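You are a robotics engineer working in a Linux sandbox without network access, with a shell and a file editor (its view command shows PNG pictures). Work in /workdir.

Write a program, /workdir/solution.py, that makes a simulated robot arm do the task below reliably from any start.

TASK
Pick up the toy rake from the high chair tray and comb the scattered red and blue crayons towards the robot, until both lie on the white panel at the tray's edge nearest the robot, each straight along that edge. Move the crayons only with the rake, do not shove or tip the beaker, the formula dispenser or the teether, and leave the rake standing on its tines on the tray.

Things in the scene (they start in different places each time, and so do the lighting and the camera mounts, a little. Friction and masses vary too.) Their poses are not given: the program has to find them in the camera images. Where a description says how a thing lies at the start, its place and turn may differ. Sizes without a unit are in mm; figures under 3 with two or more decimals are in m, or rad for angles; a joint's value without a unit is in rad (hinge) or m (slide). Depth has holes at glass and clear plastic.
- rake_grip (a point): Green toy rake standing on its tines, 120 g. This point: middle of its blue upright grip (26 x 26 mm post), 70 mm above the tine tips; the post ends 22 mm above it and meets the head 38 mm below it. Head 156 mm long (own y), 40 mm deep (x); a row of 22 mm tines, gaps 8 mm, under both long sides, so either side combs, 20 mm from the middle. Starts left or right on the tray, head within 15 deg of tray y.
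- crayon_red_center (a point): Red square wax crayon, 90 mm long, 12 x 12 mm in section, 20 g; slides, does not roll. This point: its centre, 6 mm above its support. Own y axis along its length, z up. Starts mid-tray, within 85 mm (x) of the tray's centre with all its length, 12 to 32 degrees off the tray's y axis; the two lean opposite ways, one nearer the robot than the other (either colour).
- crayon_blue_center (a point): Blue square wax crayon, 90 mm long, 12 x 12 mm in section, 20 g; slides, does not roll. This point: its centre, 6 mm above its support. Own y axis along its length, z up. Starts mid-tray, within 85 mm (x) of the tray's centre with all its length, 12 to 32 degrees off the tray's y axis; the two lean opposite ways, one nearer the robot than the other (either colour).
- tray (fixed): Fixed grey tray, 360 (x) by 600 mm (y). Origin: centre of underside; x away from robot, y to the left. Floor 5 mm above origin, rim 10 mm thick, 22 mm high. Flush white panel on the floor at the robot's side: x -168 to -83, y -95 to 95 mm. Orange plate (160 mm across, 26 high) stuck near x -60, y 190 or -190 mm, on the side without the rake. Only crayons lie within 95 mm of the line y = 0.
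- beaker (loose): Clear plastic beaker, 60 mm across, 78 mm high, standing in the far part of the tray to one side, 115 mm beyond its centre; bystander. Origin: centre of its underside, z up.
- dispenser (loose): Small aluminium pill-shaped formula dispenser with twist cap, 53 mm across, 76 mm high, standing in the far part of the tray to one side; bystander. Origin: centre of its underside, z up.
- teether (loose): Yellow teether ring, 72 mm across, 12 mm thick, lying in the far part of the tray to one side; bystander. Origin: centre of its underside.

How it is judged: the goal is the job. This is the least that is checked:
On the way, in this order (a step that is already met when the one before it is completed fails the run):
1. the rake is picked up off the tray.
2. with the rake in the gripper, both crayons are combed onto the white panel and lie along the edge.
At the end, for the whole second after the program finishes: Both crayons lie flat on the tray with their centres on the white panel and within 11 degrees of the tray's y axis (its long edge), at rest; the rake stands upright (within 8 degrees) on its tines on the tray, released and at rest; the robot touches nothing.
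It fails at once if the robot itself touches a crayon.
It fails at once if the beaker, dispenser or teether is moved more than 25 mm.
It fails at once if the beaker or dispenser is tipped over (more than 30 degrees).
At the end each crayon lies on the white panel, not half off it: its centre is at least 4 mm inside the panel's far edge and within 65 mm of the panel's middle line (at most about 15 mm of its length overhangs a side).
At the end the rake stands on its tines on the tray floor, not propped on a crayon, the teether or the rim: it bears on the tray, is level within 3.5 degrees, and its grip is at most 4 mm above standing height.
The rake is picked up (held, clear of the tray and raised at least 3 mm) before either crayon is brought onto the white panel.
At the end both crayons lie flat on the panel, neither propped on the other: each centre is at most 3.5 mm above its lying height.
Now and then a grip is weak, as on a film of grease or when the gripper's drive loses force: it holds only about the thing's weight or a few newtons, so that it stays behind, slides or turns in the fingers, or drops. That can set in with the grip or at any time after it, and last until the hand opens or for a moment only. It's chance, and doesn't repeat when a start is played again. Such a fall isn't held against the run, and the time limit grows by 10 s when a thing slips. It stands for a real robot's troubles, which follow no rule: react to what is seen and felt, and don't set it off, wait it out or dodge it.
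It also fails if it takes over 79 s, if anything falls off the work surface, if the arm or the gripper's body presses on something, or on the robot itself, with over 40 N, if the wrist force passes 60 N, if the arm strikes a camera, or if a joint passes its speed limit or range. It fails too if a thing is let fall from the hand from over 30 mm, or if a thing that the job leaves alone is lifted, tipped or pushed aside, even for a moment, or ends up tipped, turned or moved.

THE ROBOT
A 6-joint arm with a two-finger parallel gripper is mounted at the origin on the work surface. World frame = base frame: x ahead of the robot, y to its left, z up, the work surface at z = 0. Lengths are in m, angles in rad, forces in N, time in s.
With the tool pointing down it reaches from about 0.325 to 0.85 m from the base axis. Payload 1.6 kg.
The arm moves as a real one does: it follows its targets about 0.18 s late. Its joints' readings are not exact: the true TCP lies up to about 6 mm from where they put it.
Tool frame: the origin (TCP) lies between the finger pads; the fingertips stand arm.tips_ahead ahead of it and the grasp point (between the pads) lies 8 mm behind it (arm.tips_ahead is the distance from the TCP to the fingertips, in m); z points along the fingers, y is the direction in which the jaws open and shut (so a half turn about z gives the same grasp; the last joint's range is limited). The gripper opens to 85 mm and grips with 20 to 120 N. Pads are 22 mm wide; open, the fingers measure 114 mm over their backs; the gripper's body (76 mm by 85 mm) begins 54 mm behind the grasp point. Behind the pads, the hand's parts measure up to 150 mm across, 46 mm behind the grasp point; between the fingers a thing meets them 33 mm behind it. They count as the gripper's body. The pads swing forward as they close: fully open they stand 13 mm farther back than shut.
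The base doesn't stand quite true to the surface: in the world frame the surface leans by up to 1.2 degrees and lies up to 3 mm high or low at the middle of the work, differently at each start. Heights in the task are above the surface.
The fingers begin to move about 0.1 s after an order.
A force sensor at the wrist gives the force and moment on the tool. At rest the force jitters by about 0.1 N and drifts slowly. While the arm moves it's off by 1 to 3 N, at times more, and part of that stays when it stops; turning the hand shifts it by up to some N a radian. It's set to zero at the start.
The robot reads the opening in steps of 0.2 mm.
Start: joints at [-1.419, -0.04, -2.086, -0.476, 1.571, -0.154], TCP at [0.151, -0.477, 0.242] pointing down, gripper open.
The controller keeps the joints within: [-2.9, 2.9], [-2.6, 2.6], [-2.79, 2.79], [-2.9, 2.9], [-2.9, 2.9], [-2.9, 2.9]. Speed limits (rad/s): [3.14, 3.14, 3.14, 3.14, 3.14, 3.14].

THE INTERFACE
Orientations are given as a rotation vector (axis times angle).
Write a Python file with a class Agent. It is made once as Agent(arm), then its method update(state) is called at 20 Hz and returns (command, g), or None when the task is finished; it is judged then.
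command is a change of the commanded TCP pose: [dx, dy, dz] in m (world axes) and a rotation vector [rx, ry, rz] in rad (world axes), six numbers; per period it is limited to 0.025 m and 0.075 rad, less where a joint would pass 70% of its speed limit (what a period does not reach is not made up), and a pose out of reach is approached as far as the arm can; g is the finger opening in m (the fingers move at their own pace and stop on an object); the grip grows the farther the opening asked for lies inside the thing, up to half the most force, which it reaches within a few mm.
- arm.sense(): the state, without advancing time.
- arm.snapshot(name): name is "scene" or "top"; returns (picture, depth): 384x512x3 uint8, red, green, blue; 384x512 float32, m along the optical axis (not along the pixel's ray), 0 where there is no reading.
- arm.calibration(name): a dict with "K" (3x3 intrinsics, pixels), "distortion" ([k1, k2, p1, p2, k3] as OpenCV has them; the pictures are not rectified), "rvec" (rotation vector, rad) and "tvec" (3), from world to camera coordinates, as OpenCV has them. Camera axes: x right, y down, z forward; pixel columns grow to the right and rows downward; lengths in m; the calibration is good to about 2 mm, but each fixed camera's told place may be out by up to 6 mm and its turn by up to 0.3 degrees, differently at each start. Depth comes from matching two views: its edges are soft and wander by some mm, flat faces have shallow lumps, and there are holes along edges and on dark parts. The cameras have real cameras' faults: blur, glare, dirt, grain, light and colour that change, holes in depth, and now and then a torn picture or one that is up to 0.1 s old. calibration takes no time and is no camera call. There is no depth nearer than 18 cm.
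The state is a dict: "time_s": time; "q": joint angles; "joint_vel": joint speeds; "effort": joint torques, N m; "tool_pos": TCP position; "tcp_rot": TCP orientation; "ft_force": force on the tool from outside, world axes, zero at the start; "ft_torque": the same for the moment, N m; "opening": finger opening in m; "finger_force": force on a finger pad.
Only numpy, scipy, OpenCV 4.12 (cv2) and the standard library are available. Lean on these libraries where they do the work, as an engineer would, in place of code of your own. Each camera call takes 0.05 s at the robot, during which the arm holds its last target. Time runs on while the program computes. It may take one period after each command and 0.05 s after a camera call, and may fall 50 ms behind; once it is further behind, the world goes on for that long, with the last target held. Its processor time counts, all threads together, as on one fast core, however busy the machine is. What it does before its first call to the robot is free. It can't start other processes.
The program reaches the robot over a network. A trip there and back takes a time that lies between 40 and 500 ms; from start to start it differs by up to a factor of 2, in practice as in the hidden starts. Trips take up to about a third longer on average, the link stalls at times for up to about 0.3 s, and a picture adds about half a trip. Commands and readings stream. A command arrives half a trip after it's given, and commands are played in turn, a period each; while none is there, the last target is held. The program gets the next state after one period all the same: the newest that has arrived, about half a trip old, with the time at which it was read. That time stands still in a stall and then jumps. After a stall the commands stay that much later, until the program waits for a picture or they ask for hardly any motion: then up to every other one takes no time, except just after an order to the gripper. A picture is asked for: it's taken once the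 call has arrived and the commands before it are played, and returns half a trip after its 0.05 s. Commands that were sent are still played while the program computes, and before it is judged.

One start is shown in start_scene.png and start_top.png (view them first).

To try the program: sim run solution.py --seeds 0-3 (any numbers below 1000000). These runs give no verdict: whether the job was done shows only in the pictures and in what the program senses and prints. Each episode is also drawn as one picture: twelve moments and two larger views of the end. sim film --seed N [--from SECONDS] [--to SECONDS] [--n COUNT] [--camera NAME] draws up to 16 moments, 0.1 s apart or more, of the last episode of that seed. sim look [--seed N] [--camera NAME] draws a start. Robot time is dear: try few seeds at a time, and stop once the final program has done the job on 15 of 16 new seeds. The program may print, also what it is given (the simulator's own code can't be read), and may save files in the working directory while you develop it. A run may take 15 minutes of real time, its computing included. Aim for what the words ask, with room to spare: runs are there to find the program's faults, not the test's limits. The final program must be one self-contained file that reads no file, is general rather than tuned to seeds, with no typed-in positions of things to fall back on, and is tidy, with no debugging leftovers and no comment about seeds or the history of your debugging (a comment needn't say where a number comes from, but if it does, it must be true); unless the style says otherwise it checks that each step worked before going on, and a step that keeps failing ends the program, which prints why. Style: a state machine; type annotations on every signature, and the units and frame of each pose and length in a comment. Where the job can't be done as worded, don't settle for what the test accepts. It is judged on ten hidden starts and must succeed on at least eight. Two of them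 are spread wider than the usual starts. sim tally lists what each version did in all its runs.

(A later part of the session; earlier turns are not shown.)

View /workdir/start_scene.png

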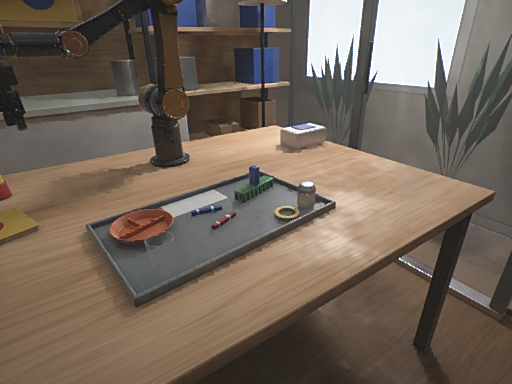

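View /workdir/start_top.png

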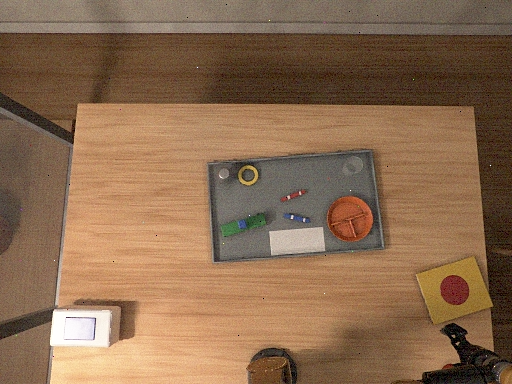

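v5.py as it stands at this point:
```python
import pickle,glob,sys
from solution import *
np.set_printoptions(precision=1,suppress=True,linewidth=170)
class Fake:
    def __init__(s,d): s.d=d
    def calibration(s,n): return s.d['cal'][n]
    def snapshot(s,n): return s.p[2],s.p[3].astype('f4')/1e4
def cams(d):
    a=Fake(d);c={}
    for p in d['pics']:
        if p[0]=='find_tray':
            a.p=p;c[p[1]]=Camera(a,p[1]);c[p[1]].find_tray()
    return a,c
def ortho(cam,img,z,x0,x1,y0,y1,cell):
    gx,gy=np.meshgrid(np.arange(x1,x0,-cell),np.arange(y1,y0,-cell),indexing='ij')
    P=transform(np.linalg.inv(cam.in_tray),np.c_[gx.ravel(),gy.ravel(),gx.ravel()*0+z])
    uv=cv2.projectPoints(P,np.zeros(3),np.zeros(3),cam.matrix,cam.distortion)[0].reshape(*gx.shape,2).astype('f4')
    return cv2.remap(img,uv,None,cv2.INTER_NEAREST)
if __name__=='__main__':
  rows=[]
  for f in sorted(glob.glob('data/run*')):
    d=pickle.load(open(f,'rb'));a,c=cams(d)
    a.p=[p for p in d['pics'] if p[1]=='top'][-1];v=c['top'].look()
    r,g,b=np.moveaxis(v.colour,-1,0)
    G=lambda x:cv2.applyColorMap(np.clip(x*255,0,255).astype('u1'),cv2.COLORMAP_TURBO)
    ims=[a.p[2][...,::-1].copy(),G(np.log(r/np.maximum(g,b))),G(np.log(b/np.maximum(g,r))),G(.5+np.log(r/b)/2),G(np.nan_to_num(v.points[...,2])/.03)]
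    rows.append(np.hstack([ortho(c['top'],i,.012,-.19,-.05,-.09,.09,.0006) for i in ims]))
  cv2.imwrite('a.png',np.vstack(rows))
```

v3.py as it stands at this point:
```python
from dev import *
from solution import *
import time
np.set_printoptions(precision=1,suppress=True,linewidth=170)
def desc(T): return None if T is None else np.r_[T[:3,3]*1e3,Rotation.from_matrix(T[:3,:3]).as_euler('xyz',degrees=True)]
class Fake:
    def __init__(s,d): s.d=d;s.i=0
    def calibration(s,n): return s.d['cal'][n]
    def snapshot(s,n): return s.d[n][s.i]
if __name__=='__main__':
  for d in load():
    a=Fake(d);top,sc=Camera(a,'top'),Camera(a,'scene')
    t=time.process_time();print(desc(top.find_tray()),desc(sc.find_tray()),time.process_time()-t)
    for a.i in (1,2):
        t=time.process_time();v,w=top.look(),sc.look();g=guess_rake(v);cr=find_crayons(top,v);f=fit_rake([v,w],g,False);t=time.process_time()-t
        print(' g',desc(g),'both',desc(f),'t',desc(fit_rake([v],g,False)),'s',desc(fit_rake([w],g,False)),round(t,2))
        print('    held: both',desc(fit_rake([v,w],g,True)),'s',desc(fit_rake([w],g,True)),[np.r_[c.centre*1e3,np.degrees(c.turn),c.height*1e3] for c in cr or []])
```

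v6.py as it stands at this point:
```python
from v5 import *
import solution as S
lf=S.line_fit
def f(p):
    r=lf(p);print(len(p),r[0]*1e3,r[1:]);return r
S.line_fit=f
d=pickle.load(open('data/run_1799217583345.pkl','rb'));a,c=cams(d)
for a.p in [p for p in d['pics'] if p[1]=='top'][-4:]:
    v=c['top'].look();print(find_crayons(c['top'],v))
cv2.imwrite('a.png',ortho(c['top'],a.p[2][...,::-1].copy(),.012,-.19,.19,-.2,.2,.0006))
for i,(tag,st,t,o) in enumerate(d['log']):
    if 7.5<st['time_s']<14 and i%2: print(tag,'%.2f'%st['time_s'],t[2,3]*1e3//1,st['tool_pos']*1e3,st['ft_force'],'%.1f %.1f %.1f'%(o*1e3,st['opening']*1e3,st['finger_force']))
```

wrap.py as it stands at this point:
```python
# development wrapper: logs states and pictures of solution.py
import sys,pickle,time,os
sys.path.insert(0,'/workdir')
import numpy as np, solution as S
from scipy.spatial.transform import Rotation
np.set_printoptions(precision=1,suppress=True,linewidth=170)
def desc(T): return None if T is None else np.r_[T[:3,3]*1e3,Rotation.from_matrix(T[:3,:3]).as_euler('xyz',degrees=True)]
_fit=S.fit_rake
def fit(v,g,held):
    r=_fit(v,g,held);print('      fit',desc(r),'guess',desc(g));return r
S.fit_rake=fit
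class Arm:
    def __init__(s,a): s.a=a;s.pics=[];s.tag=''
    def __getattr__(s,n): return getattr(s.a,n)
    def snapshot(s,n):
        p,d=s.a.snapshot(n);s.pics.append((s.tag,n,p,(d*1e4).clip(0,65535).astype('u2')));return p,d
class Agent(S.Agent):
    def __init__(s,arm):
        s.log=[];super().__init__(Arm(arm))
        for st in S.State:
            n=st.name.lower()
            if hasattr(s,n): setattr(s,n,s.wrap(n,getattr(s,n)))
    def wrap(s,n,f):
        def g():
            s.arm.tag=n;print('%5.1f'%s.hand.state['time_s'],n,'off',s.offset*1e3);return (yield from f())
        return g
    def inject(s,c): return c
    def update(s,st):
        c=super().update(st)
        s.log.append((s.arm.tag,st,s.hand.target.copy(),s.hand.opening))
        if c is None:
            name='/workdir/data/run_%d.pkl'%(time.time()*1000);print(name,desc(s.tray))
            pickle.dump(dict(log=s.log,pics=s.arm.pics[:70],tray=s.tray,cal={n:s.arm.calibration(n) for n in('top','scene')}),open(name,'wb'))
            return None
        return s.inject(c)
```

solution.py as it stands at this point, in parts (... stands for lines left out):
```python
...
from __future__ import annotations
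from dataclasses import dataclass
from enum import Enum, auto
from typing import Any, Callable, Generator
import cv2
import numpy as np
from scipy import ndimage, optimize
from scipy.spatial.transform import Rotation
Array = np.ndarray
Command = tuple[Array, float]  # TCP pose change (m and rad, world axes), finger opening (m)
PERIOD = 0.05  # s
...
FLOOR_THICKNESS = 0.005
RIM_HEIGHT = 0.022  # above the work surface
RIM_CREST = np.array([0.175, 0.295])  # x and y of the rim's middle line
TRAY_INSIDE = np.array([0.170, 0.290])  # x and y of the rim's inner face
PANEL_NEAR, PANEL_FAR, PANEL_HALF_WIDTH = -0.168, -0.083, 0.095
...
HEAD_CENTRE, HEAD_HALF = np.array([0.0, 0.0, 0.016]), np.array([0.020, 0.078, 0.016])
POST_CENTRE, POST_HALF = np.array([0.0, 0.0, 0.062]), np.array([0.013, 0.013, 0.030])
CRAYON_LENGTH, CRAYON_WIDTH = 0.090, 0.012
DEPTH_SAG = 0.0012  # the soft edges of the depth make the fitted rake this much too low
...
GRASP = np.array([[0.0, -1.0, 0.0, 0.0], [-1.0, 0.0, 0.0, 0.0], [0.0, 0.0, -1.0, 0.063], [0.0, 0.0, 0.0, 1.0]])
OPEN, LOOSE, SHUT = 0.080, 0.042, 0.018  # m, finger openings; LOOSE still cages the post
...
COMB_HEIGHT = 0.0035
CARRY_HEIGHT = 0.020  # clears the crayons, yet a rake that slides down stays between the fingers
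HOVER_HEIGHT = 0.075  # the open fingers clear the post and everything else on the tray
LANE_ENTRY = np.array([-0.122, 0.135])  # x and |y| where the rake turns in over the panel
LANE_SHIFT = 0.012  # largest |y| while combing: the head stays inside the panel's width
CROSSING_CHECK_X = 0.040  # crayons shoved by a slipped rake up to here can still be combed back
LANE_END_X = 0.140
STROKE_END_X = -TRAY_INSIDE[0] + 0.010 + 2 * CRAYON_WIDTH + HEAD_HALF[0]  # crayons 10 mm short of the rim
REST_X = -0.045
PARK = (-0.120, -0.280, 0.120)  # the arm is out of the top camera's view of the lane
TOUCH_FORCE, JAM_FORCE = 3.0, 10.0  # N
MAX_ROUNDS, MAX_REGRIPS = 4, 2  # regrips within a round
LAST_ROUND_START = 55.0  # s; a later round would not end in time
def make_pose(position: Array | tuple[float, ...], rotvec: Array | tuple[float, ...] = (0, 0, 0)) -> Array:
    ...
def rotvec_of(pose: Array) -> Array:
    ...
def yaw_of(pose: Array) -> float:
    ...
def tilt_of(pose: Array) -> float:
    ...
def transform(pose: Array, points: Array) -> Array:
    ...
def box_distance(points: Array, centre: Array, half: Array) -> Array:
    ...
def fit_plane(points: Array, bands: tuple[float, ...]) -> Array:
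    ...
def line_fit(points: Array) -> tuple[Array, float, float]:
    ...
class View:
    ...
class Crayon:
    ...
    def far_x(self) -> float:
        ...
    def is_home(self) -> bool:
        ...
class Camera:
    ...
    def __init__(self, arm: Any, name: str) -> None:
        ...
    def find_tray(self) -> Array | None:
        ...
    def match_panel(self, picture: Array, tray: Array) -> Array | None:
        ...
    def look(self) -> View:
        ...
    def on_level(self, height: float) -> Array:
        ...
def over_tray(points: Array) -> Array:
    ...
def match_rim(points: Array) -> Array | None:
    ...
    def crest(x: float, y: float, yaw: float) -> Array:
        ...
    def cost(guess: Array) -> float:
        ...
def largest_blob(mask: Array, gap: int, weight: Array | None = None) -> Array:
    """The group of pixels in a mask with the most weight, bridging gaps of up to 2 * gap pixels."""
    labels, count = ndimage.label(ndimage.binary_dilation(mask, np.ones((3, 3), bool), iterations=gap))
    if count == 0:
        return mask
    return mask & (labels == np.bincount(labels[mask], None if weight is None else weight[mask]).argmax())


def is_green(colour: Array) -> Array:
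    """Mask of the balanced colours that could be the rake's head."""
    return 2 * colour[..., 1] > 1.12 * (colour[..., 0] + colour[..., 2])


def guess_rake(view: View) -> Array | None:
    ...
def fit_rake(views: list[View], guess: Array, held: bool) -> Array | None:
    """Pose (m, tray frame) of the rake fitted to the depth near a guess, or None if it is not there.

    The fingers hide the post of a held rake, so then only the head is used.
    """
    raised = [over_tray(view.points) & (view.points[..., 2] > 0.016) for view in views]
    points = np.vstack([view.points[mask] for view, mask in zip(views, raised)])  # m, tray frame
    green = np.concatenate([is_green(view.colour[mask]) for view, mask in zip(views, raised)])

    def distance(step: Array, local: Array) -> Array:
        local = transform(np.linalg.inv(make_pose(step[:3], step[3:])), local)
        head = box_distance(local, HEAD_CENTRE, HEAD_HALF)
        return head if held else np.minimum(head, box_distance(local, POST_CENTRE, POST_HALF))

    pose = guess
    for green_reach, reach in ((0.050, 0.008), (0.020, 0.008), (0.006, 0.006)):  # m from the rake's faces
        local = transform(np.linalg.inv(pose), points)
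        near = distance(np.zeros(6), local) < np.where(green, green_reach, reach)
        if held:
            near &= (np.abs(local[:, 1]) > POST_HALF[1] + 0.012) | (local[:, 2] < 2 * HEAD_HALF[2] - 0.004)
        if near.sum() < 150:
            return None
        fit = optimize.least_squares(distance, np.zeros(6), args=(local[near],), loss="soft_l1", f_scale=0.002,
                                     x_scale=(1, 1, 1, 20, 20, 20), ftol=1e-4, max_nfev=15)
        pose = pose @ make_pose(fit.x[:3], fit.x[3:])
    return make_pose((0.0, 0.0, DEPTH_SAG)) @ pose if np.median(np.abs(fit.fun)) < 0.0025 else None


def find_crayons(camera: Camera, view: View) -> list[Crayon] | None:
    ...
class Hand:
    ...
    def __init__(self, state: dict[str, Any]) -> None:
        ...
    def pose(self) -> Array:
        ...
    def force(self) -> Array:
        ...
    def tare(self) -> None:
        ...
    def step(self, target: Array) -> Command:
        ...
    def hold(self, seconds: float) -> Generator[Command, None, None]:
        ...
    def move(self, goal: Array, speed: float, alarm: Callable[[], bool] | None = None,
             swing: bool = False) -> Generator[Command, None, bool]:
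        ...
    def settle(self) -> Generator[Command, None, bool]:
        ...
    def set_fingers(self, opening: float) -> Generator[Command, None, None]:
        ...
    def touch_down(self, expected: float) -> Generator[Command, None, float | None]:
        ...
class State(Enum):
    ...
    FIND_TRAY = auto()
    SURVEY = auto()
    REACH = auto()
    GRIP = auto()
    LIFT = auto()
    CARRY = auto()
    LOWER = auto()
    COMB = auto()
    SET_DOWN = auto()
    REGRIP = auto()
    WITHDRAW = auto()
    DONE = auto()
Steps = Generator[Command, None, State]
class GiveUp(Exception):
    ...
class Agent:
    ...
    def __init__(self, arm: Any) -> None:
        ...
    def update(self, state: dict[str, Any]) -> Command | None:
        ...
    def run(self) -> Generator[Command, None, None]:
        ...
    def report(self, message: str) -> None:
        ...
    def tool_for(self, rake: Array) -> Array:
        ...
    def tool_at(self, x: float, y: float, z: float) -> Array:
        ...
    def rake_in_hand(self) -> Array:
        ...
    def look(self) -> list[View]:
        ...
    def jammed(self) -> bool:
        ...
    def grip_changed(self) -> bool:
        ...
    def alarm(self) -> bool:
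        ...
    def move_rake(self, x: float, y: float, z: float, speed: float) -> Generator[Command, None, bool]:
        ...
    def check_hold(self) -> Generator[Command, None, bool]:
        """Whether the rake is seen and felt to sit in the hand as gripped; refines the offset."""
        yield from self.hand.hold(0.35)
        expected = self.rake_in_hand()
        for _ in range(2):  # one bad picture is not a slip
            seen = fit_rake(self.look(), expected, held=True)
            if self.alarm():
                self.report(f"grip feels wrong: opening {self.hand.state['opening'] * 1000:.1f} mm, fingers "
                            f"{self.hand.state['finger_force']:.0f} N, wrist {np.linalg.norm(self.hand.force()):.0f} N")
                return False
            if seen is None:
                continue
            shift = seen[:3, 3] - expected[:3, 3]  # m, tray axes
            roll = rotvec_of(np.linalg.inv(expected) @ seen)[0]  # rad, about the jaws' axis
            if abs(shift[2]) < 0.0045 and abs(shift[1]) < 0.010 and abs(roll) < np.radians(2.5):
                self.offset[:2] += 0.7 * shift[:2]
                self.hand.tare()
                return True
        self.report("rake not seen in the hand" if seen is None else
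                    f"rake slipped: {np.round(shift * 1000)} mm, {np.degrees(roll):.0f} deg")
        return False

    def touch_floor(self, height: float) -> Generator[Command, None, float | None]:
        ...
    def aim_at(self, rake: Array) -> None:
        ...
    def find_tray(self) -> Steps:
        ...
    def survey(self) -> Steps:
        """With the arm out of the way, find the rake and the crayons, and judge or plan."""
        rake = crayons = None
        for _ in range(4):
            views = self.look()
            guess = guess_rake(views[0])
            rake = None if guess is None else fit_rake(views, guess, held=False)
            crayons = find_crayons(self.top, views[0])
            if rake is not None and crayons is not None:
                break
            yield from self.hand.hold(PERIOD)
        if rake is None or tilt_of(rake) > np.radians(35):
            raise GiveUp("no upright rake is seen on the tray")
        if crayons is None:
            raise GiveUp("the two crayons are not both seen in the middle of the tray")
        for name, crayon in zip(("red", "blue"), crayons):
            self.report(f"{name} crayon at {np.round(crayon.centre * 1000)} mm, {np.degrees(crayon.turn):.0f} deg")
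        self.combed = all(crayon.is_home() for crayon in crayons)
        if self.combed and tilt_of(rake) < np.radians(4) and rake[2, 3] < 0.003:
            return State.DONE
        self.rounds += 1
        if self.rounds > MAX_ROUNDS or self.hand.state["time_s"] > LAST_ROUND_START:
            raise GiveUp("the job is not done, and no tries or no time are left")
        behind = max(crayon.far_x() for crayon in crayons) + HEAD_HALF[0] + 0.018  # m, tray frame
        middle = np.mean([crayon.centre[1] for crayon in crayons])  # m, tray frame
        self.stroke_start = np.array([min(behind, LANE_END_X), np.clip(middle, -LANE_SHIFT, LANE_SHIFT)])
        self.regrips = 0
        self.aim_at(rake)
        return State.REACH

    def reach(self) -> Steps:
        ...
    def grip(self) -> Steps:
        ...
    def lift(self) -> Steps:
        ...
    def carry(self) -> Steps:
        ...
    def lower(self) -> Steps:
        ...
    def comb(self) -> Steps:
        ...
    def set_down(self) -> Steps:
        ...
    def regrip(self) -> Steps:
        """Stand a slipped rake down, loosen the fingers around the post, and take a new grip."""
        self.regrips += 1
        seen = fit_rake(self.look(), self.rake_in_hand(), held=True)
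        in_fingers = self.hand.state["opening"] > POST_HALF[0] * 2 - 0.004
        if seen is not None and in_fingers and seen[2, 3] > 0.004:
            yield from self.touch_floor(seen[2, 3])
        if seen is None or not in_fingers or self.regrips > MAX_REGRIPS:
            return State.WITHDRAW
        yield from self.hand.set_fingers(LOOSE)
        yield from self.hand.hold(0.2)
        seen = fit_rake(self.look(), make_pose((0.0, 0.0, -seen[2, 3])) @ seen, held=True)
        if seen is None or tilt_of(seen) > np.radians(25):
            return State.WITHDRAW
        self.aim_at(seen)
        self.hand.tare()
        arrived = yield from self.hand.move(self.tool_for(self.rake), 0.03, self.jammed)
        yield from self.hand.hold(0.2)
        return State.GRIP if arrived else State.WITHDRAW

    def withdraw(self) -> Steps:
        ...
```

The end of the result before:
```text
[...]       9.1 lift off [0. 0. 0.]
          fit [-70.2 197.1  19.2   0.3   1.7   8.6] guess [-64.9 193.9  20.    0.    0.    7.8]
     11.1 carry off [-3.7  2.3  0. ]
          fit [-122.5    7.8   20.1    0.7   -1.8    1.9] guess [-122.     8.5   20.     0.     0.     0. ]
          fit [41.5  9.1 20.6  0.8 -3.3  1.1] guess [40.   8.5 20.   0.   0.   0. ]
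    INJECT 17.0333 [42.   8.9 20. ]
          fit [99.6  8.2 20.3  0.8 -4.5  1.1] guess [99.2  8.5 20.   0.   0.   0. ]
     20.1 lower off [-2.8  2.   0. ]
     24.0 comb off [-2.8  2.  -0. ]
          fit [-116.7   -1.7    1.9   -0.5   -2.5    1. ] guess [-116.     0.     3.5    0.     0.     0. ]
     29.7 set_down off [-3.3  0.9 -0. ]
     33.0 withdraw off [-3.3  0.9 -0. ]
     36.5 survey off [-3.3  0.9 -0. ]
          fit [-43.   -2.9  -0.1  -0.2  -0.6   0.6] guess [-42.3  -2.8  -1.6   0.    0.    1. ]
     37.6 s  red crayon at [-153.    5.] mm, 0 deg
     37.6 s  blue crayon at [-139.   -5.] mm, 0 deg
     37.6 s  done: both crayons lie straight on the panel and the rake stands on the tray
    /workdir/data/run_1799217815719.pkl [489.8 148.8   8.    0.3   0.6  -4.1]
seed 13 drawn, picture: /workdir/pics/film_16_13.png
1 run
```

```bash
cd /workdir; sim film --seed 12 --from 14 --to 29 --n 6 --camera scene; cat > v8.py <<'E'
from v5 import *
d=pickle.load(open(sys.argv[1],'rb'))
for i,(tag,st,t,o) in enumerate(d['log']):
    if float(sys.argv[2])<st['time_s']<float(sys.argv[3]) and i%int(sys.argv[4])==0: print(tag,'%.2f'%st['time_s'],t[:3,3]*1e3,st['tool_pos']*1e3,st['ft_force'],st['ft_torque']*100,'%.1f %.1f %.1f'%(o*1e3,st['opening']*1e3,st['finger_force']))
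E
python3 v8.py data/run_1799217922975.pkl 33 38.5 2
cat > v9.py <<'E'
from v5 import *
d=pickle.load(open(sys.argv[1],'rb'));a,c=cams(d)
ims=[]
for p in d['pics'][2:]:
    if p[1]=='scene':
        P=transform(np.linalg.inv(c['scene'].in_tray),np.array([[0,0,.03]]));u,v=cv2.projectPoints(P,np.zeros(3),np.zeros(3),c['scene'].matrix,None)[0].ravel().astype(int)
        im=cv2.resize(p[2][v-45:v+35,u-65:u+65,::-1],None,fx=3.5,fy=3.5,interpolation=cv2.INTER_CUBIC);cv2.putText(im,p[0],(5,20),0,.7,(0,255,255),2);ims.append(im)
while len(ims)%4: ims.append(ims[0]*0)
cv2.imwrite('a.png',np.vstack([np.hstack(ims[i:i+4]) for i in range(0,len(ims),4)]))
E
python3 v9.py data/run_1799217863126.pkl
```

View /workdir/a.png

```text
picture: /workdir/pics/part_1_12.png
regrip 33.06 [462.2 134.2  71.1] [463.4 134.8  71.1] [1.4 0.4 6.9] [ 35.6 -62.5  -1.7] 40.1 25.0 59.3
regrip 33.21 [462.2 134.2  71.1] [462.3 134.5  70.3] [-0.1  0.  -0.8] [-0.8 -6.  -0.1] 42.0 26.7 0.2
regrip 33.28 [462.2 134.2  71.1] [461.9 134.2  70. ] [-0.3 -0.   0.1] [ 0.8 -2.3 -0.8] 42.0 30.0 0.0
regrip 33.38 [462.2 134.2  71.1] [461.9 134.2  70.1] [-0.5  0.2  0.2] [-2.  -1.6  1.6] 42.0 33.6 0.0
regrip 33.49 [462.2 134.2  71.1] [462.  134.1  70.4] [-0.2  0.1  0. ] [-1.2 -1.8 -0. ] 42.0 37.8 0.0
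regrip 33.60 [462.2 134.2  71.1] [462.  134.2  70.7] [-0.1 -0.1  0. ] [-0.4  0.1  0.7] 42.0 41.8 0.0
regrip 33.71 [462.2 134.2  71.1] [462.1 134.1  70.8] [-0.   0.1 -0.1] [-0.4 -1.   0.5] 42.0 42.0 0.0
regrip 34.66 [462.4 135.1  71.1] [462.1 134.1  71. ] [ 0.4  0.  -0.1] [-0.5 -0.4  0. ] 42.0 42.0 0.0
regrip 34.76 [462.8 137.5  71.3] [462.1 134.1  70.9] [ 0.  -0.   0.1] [0.  0.8 0.6] 42.0 42.0 0.0
regrip 34.87 [463.3 141.1  71.6] [462.1 134.1  70.9] [ 0.1 -0.1  0. ] [0.3 0.2 0.1] 42.0 42.0 0.0
regrip 34.95 [463.9 145.2  71.9] [462.1 134.1  70.9] [-0.1 -0.1  0. ] [ 1.9 -0.2  0.5] 42.0 42.0 0.0
regrip 35.08 [464.6 149.4  72.2] [462.1 134.4  71. ] [-0.2 -0.2  0. ] [-1.3 -1.1 -0.5] 42.0 42.0 0.0
regrip 35.16 [465.2 153.2  72.5] [462.6 135.6  71.5] [-0.3 -0.4 -0.2] [-1.  -0.3  0.8] 42.0 42.0 0.0
regrip 35.26 [465.7 156.3  72.7] [463.4 138.5  72.3] [ 0.  -0.  -0.1] [-0.7 -1.6 -1.8] 42.0 42.0 0.0
regrip 35.35 [466.  158.   72.9] [463.9 142.   72.4] [-0.1  0.4  0.2] [-1.4 -0.8 -0.2] 42.0 42.0 0.0
regrip 35.41 [466.  158.3  72.9] [464.1 144.2  72.4] [-0.3  0.2 -0.2] [ 0.6 -0.7  0.7] 42.0 42.0 0.0
regrip 35.56 [466.  158.3  72.9] [464.9 150.2  72.5] [0.3 0.1 0.2] [ 1.7 -0.2 -1.1] 42.0 42.0 0.0
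grip 35.67 [466.  158.3  72.9] [465.4 154.   72.6] [-0.1  0.5 -0.1] [ 0.4  0.1 -0.4] 42.0 42.0 0.0
grip 35.77 [466.  158.3  72.9] [465.7 156.7  72.8] [ 0.   0.3 -0.4] [ 0.9 -0.1 -0.2] 36.7 42.0 0.0
grip 35.81 [466.  158.3  72.9] [465.8 157.6  72.8] [ 0.4  0.2 -0.1] [ 0.6 -0.6 -2.1] 31.3 42.0 0.0
grip 35.97 [466.  158.3  72.9] [465.9 158.6  72.8] [-0.2  0.   0.2] [ 0.1 -1.2 -1.3] 26.0 42.0 0.0
grip 36.08 [466.  158.3  72.9] [465.9 158.6  72.9] [-0.1  0.1  0.2] [1.  0.1 0.7] 20.7 42.0 0.0
grip 36.13 [466.  158.3  72.9] [466.  158.5  72.9] [ 0.1 -0.2  0.2] [-0.7 -0.1 -0.3] 18.0 39.0 0.0
grip 36.27 [466.  158.3  72.9] [466.  158.4  72.9] [-0.2  0.1  0.1] [ 0.6 -1.2 -0.9] 18.0 32.1 0.0
grip 36.38 [466.  158.3  72.9] [466.  158.3  72.8] [-0.4  0.3  0.2] [3.7 3.3 1.2] 18.0 26.4 0.0
grip 36.42 [466.  158.3  72.9] [466.2 158.4  73. ] [-0.4 -0.5  4.6] [-2.9 28.   1.3] 18.0 25.4 59.5
grip 36.58 [466.  158.3  72.9] [466.2 158.3  73. ] [-0.3 -0.2  1.6] [ 2.4  7.6 -0.5] 18.0 25.4 59.1
lift 36.67 [466.  158.3  73.3] [466.2 158.4  73. ] [-0.2  0.1  1.7] [5.7 8.4 1.4] 18.0 25.4 59.1
lift 36.76 [466.  158.2  76. ] [466.2 158.4  73. ] [-0.2 -0.1  1.6] [9.9 7.3 0.7] 18.0 25.4 59.1
lift 36.88 [466.1 158.2  80.4] [466.2 158.3  73. ] [-0.3  0.2  1.6] [9.7 7.3 1. ] 18.0 25.4 59.1
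lift 36.97 [466.2 158.1  85.4] [466.2 158.4  73. ] [-0.1  0.1  1.8] [12.   6.7  0.9] 18.0 25.4 59.1
lift 37.07 [466.2 158.1  89.7] [466.2 158.4  73. ] [-0.2  0.   2.2] [10.6  0.8  1.7] 18.0 25.4 59.1
lift 37.17 [466.3 158.1  92.5] [465.7 158.2  73.1] [-0.2 -0.1 -0.8] [ 5.1 -3.2  0.8] 18.0 25.4 59.0
lift 37.26 [466.3 158.1  92.9] [465.2 158.1  75.3] [-0.4  0.2 -1.3] [ 0.4 -0.8 -1.4] 18.0 25.4 59.0
lift 37.38 [466.3 158.1  92.9] [465.7 158.2  80.8] [-0.3  0.5 -0.9] [-0.5  0.1 -1.8] 18.0 25.4 59.0
lift 37.48 [466.3 158.1  92.9] [466.  158.3  85.7] [ 0.4 -0.6 -0.5] [ 1.7 -1.3  1.4] 18.0 25.4 59.0
lift 37.54 [466.3 158.1  92.9] [466.1 158.3  88.5] [ 0.4  0.1 -0.9] [-1.2 -0.8  0.7] 18.0 25.2 59.0
carry 38.48 [465.6 156.7  92.9] [466.3 158.   92.8] [-0.1  0.3 -1.2] [-1.4 -1.7 -0.8] 18.0 25.2 63.4
```

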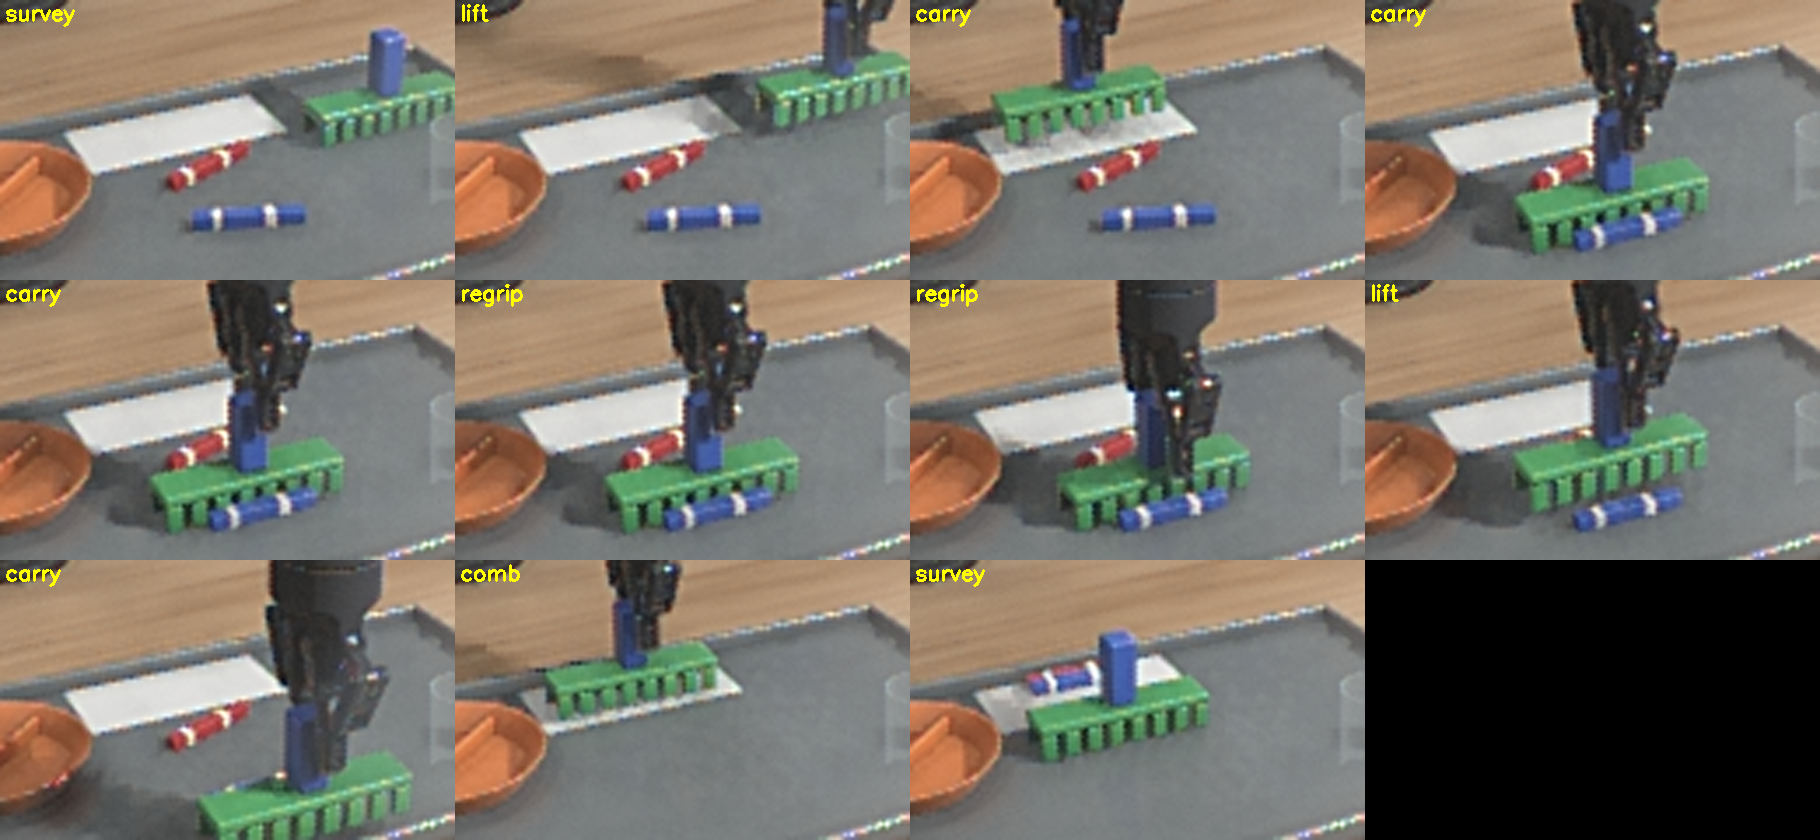

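```bash
cd /workdir; python3 - <<'E'
s=open('solution.py').read()
a=s.index("def is_green");b=s.index("    def distance(step")
s=s[:a]+'''def find_rake(views: list[View], held: bool) -> Array | None:
    """Pose (m, tray frame) of the rake, or None if it is not seen.

    Its green head gives a rough pose, which is then fitted to the depth. The fingers hide the post
    of a held rake, so then only the head is used.
    """
    raised = [over_tray(view.points) & (view.points[..., 2] > 0.016) for view in views]
    points = np.vstack([view.points[mask] for view, mask in zip(views, raised)])  # m, tray frame
    green = np.concatenate([
        ndimage.binary_opening(2 * view.colour[..., 1] > 1.12 * (view.colour[..., 0] + view.colour[..., 2]))[mask]
        for view, mask in zip(views, raised)])
    head = points[green & (points[:, 2] < 0.080)]  # m, tray frame
    cells = tuple(((head[:, :2] + TRAY_INSIDE) / 0.005).astype(int).T)
    count = np.zeros((2 * TRAY_INSIDE / 0.005).astype(int) + 1)
    np.add.at(count, cells, 1)
    head = head[largest_blob(count > 0, 3, count)[cells]]
    if len(head) < 120:
        return None
    middle, turn, length = line_fit(head[:, :2])
    if abs(length - 2 * HEAD_HALF[1]) > 0.025:
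        return None
    pose = make_pose((middle[0], middle[1], np.percentile(head[:, 2], 65) - 2 * HEAD_HALF[2]), (0.0, 0.0, turn))

'''+s[b:]
s=s.replace("    pose = guess\n","").replace("((0.050, 0.008), (0.020, 0.008), (0.006, 0.006))","((0.020, 0.008), (0.012, 0.008), (0.006, 0.006))")
s=s.replace('''            guess = guess_rake(views[0])
            rake = None if guess is None else fit_rake(views, guess, held=False)
''','''            rake = find_rake(views, held=False)
''')
s=s.replace("fit_rake(self.look(), expected, held=True)","find_rake(self.look(), held=True)").replace("fit_rake(self.look(), self.rake_in_hand(), held=True)","find_rake(self.look(), held=True)").replace("fit_rake(self.look(), make_pose((0.0, 0.0, -seen[2, 3])) @ seen, held=True)","find_rake(self.look(), held=True)")
open('solution.py','w').write(s)
w=open('wrap.py').read()
w=w.replace("_fit=S.fit_rake","_fit=S.find_rake").replace("def fit(v,g,held):\n    r=_fit(v,g,held);print('      fit',desc(r),'guess',desc(g));return r\nS.fit_rake=fit","def fit(v,held):\n    r=_fit(v,held);print('      fit',desc(r));return r\nS.find_rake=fit")
open('wrap.py','w').write(w)
E
cat > v10.py <<'E'
from v5 import *
import solution as S
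from v3 import desc
lf=S.line_fit;L=[]
def f(p):
    r=lf(p);L.append((len(p),round(r[2]*1e3)));return r
S.line_fit=f
for f in sorted(glob.glob('data/run*')):
    d=pickle.load(open(f,'rb'));a,c=cams(d);print(f)
    P=[p for p in d['pics'] if p[0]!='find_tray']
    for t,s in zip(P[::2],P[1::2]):
        a.p=t;v=c['top'].look();a.p=s;w=c['scene'].look();L.clear();h=t[0]!='survey'
        print(' ',t[0],desc(find_rake([v,w],h)),'top',desc(find_rake([v],h)),'sc',desc(find_rake([w],h)),L)
E
python3 v10.py
```

```text
data/run_1799217559747.pkl
  survey [-57.6 186.9   0.1   0.3   0.2  -0.9] top [-55.7 186.5   0.7   0.3   0.2  -1.2] sc [-58.6 187.   -0.3   0.3   0.5  -0.5] [(846, 156), (437, 154), (409, 161)]
  lift [-65.4 189.3  19.7  -0.4   1.5  -0.2] top None sc [-66.5 188.9  20.3  -0.8   3.6  -0.6] [(784, 157), (237, 67), (544, 161)]
  carry [-121.9   -0.3   20.5    0.1    1.4    0.1] top None sc [-122.6   -0.2   20.7    0.1    2.2    0.2] [(843, 156), (145, 55), (593, 157)]
  carry [40.4  4.1 19.9  0.1 -0.3  0.6] top None sc [40.1  4.6 19.8  0.2 -0.4  0.7] [(1131, 157), (164, 50), (851, 154)]
  carry [105.9   2.7  20.5   0.9  -1.    0.4] top None sc [105.6   4.1  20.6   1.2  -0.8   0.5] [(1300, 155), (158, 49), (1037, 155)]
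  comb [-116.7   -2.9    4.4   -0.3    2.1    0.2] top None sc [-117.1   -2.5    4.5   -0.1    1.8    0.3] [(782, 156), (137, 50), (531, 157)]
  survey [-42.6  -3.6   0.2  -0.3  -0.2   0.2] top [-41.9  -2.8   0.3   0.    0.7   0. ] sc [-42.8  -4.1   0.1  -0.6  -0.3   0.1] [(961, 152), (439, 149), (522, 153)]
data/run_1799217560801.pkl
  survey [-56.7 191.8   0.1  -0.    0.9  -9.4] top [-54.9 191.5  -0.1  -0.2  -2.1  -9.4] sc [-58.1 192.3   0.7   0.2   2.4  -9.5] [(739, 153), (425, 153), (314, 150)]
  lift [-58.1 194.4  19.2  -0.7  -0.9  -7.7] top None sc [-59.  194.9  19.3  -0.7   1.1  -8.2] [(611, 146), (255, 72), (356, 156)]
  carry [-120.7   -5.4   19.9   -0.7    0.1   -0.2] top None sc [-122.2   -3.1   20.1   -0.3    1.9   -0.4] [(665, 159), (156, 49), (445, 161)]
  carry [41.  -2.2 20.   0.2 -0.9 -0.8] top None sc [40.3 -1.7 20.7  0.1  0.1 -0.9] [(996, 157), (188, 57), (721, 157)]
  carry [106.7  -2.   20.4   0.   -0.8  -0.6] top None sc [106.2  -1.4  20.8   0.1   0.   -0.7] [(1073, 155), (171, 51), (804, 155)]
  comb [-114.8   -1.1    3.7   -0.5   -4.3    1.3] top None sc [-116.6   -0.4    3.7   -0.1   -0.9    1.5] [(601, 159), (151, 53), (390, 160)]
  survey [-44.3  -2.    0.1   0.1   0.9  -0.7] top [-42.3  -3.3  -0.5   0.1  -0.5  -0.7] sc [-46.1  -1.5   1.1   0.1   2.5  -0.5] [(854, 152), (444, 151), (410, 152)]
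data/run_1799217561464.pkl
  survey [-64.9 187.    0.8  -0.5   0.4   1.7] top [-64.2 187.7   0.6  -0.5   1.4   1.8] sc [-65.4 186.8   1.2  -0.4   0.5   1.6] [(845, 162), (451, 156), (394, 164)]
  lift [-65.7 189.5  20.6  -0.1  -1.5   1.2] top None sc [-67.  190.   20.7  -0.6   1.    0.6] [(793, 157), (182, 63), (544, 151)]
  carry [-120.9    3.6   20.     0.5   -0.5   -0.8] top None sc [-121.4    4.7   20.1    0.4    0.5   -0.6] [(887, 162), (181, 58), (679, 163)]
  carry [40.   5.6 21.2 -0.3  0.4 -1. ] top None sc [39.6  7.  21.5 -0.3  0.6 -0.7] [(1199, 156), (182, 58), (924, 157)]
  carry [100.5   4.7  21.2  -0.3   1.   -0.7] top None sc [100.    5.6  21.3  -0.3   1.8  -0.5] [(1321, 154), (164, 62), (1042, 152)]
  comb [-115.3   -2.1    3.2    0.4   -2.4   -0.8] top None sc [-115.6   -1.4    3.2    0.5   -2.1   -0.6] [(745, 160), (165, 56), (551, 162)]
  survey [-44.3  -2.2   0.3  -0.1   0.6  -0.6] top [-44.9  -3.2  -0.3   0.4   1.4  -1.1] sc [-44.3  -2.1   0.7  -0.2   0.5  -0.4] [(1036, 153), (479, 154), (557, 150)]
data/run_1799217583345.pkl
  survey [-62.1 186.1  -0.1   0.2   0.2   1.3] top [-61.8 188.1   0.1   0.5   0.4   1.6] sc [-62.  184.3  -0.7  -0.7  -0.2   1.5] [(748, 159), (441, 153), (307, 171)]
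  lift [-65.5 187.1  -0.1  -0.2   1.    1.6] top None sc [-65.5 186.5   0.1  -0.4   0.7   1.8] [(536, 162), (224, 74), (312, 172)]
  regrip [-65.3 187.    0.4  -0.9   4.4   0.8] top None sc [-65.2 186.9  -0.2  -0.3   3.6   0.6] [(552, 158), (241, 78), (311, 163)]
  regrip [-64.  186.9   0.1   0.1   0.5   2.7] top None sc [-63.6 185.8  -0.3   0.2  -0.4   2.6] [(548, 158), (232, 75), (316, 161)]
  lift [-66.7 187.8  19.5   0.5   0.1   3.2] top None sc [-67.5 187.6  19.8   0.5   1.9   2.9] [(704, 157), (254, 76), (450, 163)]
  carry [-120.8   -7.9   18.9   -0.3   -2.2   -0.5] top None sc [-121.9   -7.5   19.3   -1.1    0.5   -0.4] [(777, 157), (135, 52), (547, 159)]
  carry [38.6 -6.4 19.1 -0.2  0.3 -0.1] top None sc [37.7 -5.3 19.5  0.2  2.  -0.4] [(984, 163), (181, 66), (714, 167)]
  carry [92.6 -7.1 18.7  0.   0.6 -0.8] top None sc None [(1020, 172), (174, 60), (780, 183)]
  comb [-115.7   -1.9    3.1    0.2    0.3    0.1] top None sc [-115.    -1.6    2.5    0.3   -1.5    0.3] [(652, 154), (137, 53), (428, 152)]
  survey [-43.1  -3.7  -0.5   0.4   0.7  -0.3] top [-43.2  -2.1  -1.1   0.6   2.   -0.5] sc [-43.2  -3.8   0.1   0.4   0.5  -0.2] [(867, 157), (431, 149), (436, 158)]
  survey [-43.3  -3.6   0.2   0.2   0.6  -0.8] top [-42.1  -1.2  -0.5   0.4   0.9  -1.3] sc [-43.9  -3.6   1.    0.4   0.8  -0.7] [(873, 156), (425, 150), (448, 156)]
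  survey [-43.5  -3.7  -0.1  -0.    0.7  -1.4] top [-43.   -1.5  -1.1  -0.3  -0.2   1. ] sc [-44.1  -3.3   1.    0.5   1.5  -1.8] [(887, 157), (437, 150), (450, 163)]
  survey [-43.   -3.5  -0.1   0.2   0.7  -0.5] top [-42.4  -2.8  -0.8   0.3   1.2   0.1] sc [-43.9  -3.5   0.9   0.3   1.6  -0.5] [(879, 156), (440, 152), (439, 159)]
data/run_1799217815719.pkl
  survey [-64.8 193.9  -0.4   0.1  -0.1   7.8] top [-64.9 194.3  -0.7  -0.    0.4   7.8] sc [-64.7 193.3   0.1   0.4  -0.1   7.5] [(675, 161), (418, 152), (257, 167)]
  lift [-70.2 196.9  19.1   0.3   1.8   8.6] top None sc [-70.8 194.8  19.4  -0.2   3.2   8.4] [(619, 161), (274, 69), (345, 164)]
  carry [-122.5    7.9   20.1    0.7   -1.9    1.9] top None sc [-126.     6.8   21.2   -0.     5.5    1.2] [(641, 157), (241, 66), (397, 161)]
  carry [41.5  9.1 20.7  0.8 -3.2  1.1] top None sc [40.3  8.9 21.3  0.4 -0.6  1. ] [(764, 162), (207, 65), (549, 167)]
  carry [99.6  8.2 20.3  0.8 -4.4  1.1] top None sc [98.4  8.  21.1  0.3 -1.7  1. ] [(841, 156), (227, 71), (600, 157)]
  comb [-116.6   -1.7    1.9   -0.5   -2.8    1. ] top None sc [-118.5   -1.9    2.1   -0.4   -0.2    0.5] [(521, 152), (216, 64), (298, 157)]
  survey [-43.   -2.9  -0.1  -0.2  -0.5   0.6] top [-41.5  -3.1   0.   -0.5  -1.3   0.7] sc [-44.6  -2.3  -0.2   0.5   0.8   0.2] [(787, 155), (483, 154), (304, 157)]
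data/run_1799217863126.pkl
  survey [-61.9 184.1   0.   -0.4  -0.2   1.1] top [-61.4 183.7  -0.   -0.6   0.1   1.5] sc [-62.3 184.6   0.2   0.   -0.1   1. ] [(779, 161), (445, 153), (334, 166)]
  lift [-66.4 187.3  20.2   0.4  -1.5   1.7] top None sc [-67.  187.   20.1   0.5  -0.7   1.4] [(749, 163), (248, 71), (501, 168)]
  carry [-123.1   -5.9   20.3   -0.6    1.3   -0.8] top None sc [-123.8   -4.4   20.5   -0.1    2.3   -1. ] [(768, 155), (120, 40), (547, 154)]
  carry [42.  -4.4  0.1 -0.  -2.1  0.4] top None sc [42.2 -3.1  0.4 -0.2 -2.8  0.6] [(775, 153), (139, 52), (512, 152)]
  carry [41.5 -4.  -0.4 -0.2 -0.4  0.8] top None sc [41.5 -3.9 -0.2 -0.4 -0.8  1. ] [(776, 154), (128, 50), (523, 154)]
  regrip [42.1 -3.2 -0.1 -0.  -2.9  1. ] top None sc [42.3 -3.1  0.2 -0.2 -3.7  1.1] [(762, 154), (135, 49), (511, 156)]
  regrip [35.9 -3.8 -0.4 -0.4  0.3  2. ] top None sc [35.9 -3.  -0.1 -0.2 -0.2  2.4] [(714, 155), (131, 50), (470, 159)]
  lift [37.1 -3.  20.  -0.2 -0.6  2.2] top None sc [36.4 -2.3 20.8 -0.4  0.8  2.2] [(1001, 159), (164, 54), (716, 163)]
  carry [141.2  -5.1  21.1  -0.2  -0.8  -0.3] top None sc [140.9  -3.7  21.2  -0.1  -0.4  -0.4] [(1172, 157), (167, 61), (890, 156)]
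  comb [-117.4   -2.5    3.7   -0.6    0.7   -1. ] top None sc [-117.7   -1.9    3.5   -0.9   -0.1   -1.1] [(646, 158), (134, 43), (428, 159)]
  survey [-43.2  -2.5   0.4  -0.3   0.3  -0.1] top [-42.4  -2.8   0.6  -0.1  -0.1  -0.4] sc [-43.6  -2.6   0.2  -0.5   0.5   0.1] [(904, 153), (473, 152), (431, 153)]
data/run_1799217864508.pkl
  survey [ -51.3 -189.1    0.2    0.3   -0.1    0.9] top [ -50.  -188.7   -0.3    1.     0.1    2.2] sc [ -51.7 -189.2    0.4    0.1    0.2    0.8] [(1178, 151), (400, 151), (778, 151)]
  lift [ -55.1 -192.8   19.9   -0.1   -0.7    1.3] top None sc [ -55.6 -191.    20.2    0.1    0.4    1.6] [(1277, 151), (247, 63), (1026, 151)]
  carry [-124.8    2.1   18.4    1.4   -1.5    0.3] top None sc [-125.3    3.    18.7    1.6   -0.9    0.5] [(964, 156), (159, 56), (711, 156)]
  carry [39.7  4.8 -0.3  0.2 -1.   0.1] top None sc [39.5  5.2 -0.2  0.2 -0.8  0.1] [(1009, 152), (128, 43), (797, 152)]
  carry [39.9  4.9  0.1  0.5 -0.7 -0.3] top None sc [39.7  5.5  0.4  0.6 -0.2 -0.2] [(1036, 155), (145, 47), (808, 155)]
  regrip [39.5  3.3 -0.1  0.6 -0.7  0.2] top None sc [39.   5.9  0.2  0.7  0.3  0.2] [(1013, 152), (136, 50), (794, 150)]
  regrip [39.2  4.4  0.1  1.4 -0.4  0.1] top None sc [38.7  5.4  0.5  1.4  0.4  0.1] [(1002, 152), (144, 46), (751, 151)]
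  lift [38.5  5.4 20.1  0.9 -2.3  1. ] top None sc [37.8  5.9 20.4  0.9 -0.7  1.1] [(1334, 155), (146, 48), (1072, 154)]
  carry [139.7  -0.9  20.1   0.3   0.1  -0.1] top None sc [139.5   0.1  20.3   0.3   0.1  -0.1] [(1658, 157), (145, 57), (1400, 159)]
  comb [-117.7   -2.2    4.2   -0.     2.1    0.3] top None sc [-116.9   -1.8    3.7   -0.1   -0.5    0.5] [(861, 152), (139, 52), (626, 153)]
  survey [-43.1  -2.2   0.3   0.5   0.2   0.2] top [-42.2  -3.4   0.1   0.    0.3   0.6] sc [-43.4  -1.6   0.5   0.8   0.5   0.2] [(1065, 152), (419, 151), (646, 153)]
data/run_1799217922975.pkl
  survey [-57.9 184.    0.1   0.1   0.8  -4.3] top [-57.  183.8   0.2   0.    0.4  -5.2] sc [-58.5 184.2   0.1   0.3   1.2  -4.1] [(798, 156), (438, 153), (360, 158)]
  lift [-59.8 185.   19.5  -0.3  -0.1  -3.6] top None sc [-60.5 184.1  19.3   0.2   0.7  -4. ] [(720, 153), (251, 70), (469, 156)]
  carry [-121.6  135.3   -0.1    0.5    0.7   -0.5] top [-122.2  134.9    0.     1.     5.4   -0.6] sc [-121.5  135.4   -0.1    0.1   -0.2   -0.2] [(803, 155), (460, 154), (343, 156)]
  carry [-121.4  136.9   -0.1   -0.6   -1.3   -0.7] top [-121.4  135.1   -0.1   -0.2   -0.1   -1.5] sc [-121.4  137.2    0.1   -0.9   -1.7   -0.4] [(795, 153), (453, 152), (342, 156)]
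  regrip [-120.6  135.8   -0.     0.2   -2.5   -0.9] top [-120.3  135.    -0.2    0.2   -2.    -1.3] sc [-120.8  136.6    0.2    0.5   -2.5   -0.4] [(796, 154), (454, 153), (342, 154)]
  regrip [-121.   135.5   -0.6   -0.    -2.5   -1.3] top [-121.2  135.4   -0.6    0.3   -0.6   -1. ] sc [-120.6  135.6   -0.5   -0.5   -3.7   -1.4] [(801, 155), (462, 153), (339, 157)]
  lift [-122.6  137.4   22.    -0.1    0.3    0.7] top None sc [-123.3  139.7   22.8   -0.     2.     0.8] [(631, 159), (122, 38), (457, 157)]
  lift [-122.2  138.1   22.1   -0.5   -1.1    0.3] top None sc [-122.7  139.2   22.5   -0.7    0.1    0.5] [(638, 157), (468, 154)]
  regrip [-121.8  138.1   22.3   -0.3    0.5   -0.3] top None sc [-121.5  139.3   22.4   -0.1   -0.5   -0. ] [(630, 157), (465, 154)]
  regrip [-119.5  138.3    0.1    0.3   -0.1   -1. ] top None sc [-118.9  139.1    0.1    0.1   -1.7   -0.9] [(520, 155), (359, 157)]
  lift [-120.1  141.3   16.9    2.    -2.2   -0.4] top None sc [-119.4  141.6   17.1    1.8   -4.    -0.3] [(654, 152), (211, 61), (443, 153)]
  carry [-120.4   -0.8   16.7    1.7   -2.1    0.6] top None sc [-121.3    0.4   17.6    1.6   -0.5    1. ] [(703, 153), (509, 152)]
  carry [40.  -1.  17.   0.9  0.8  0.6] top None sc [39.7  0.2 17.   1.   0.9  0.7] [(1000, 153), (150, 53), (725, 150)]
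  carry [110.7  -2.1  17.1   1.5  -0.6   0.5] top None sc [110.4  -0.3  17.4   1.7  -0.5   0.5] [(1103, 156), (151, 46), (842, 156)]
  comb [-115.8   -0.3    5.     2.1   -1.7    0.5] top None sc [-116.1    1.     4.8    2.3   -2.1    1. ] [(657, 157), (454, 160)]
  survey [-44.2  -3.3  -0.4   0.1   0.5  -0. ] top [-43.1  -4.4   0.1   0.7   0.6  -0.1] sc [-44.8  -3.4  -0.8  -0.5   0.9  -0. ] [(863, 153), (438, 153), (425, 151)]
```

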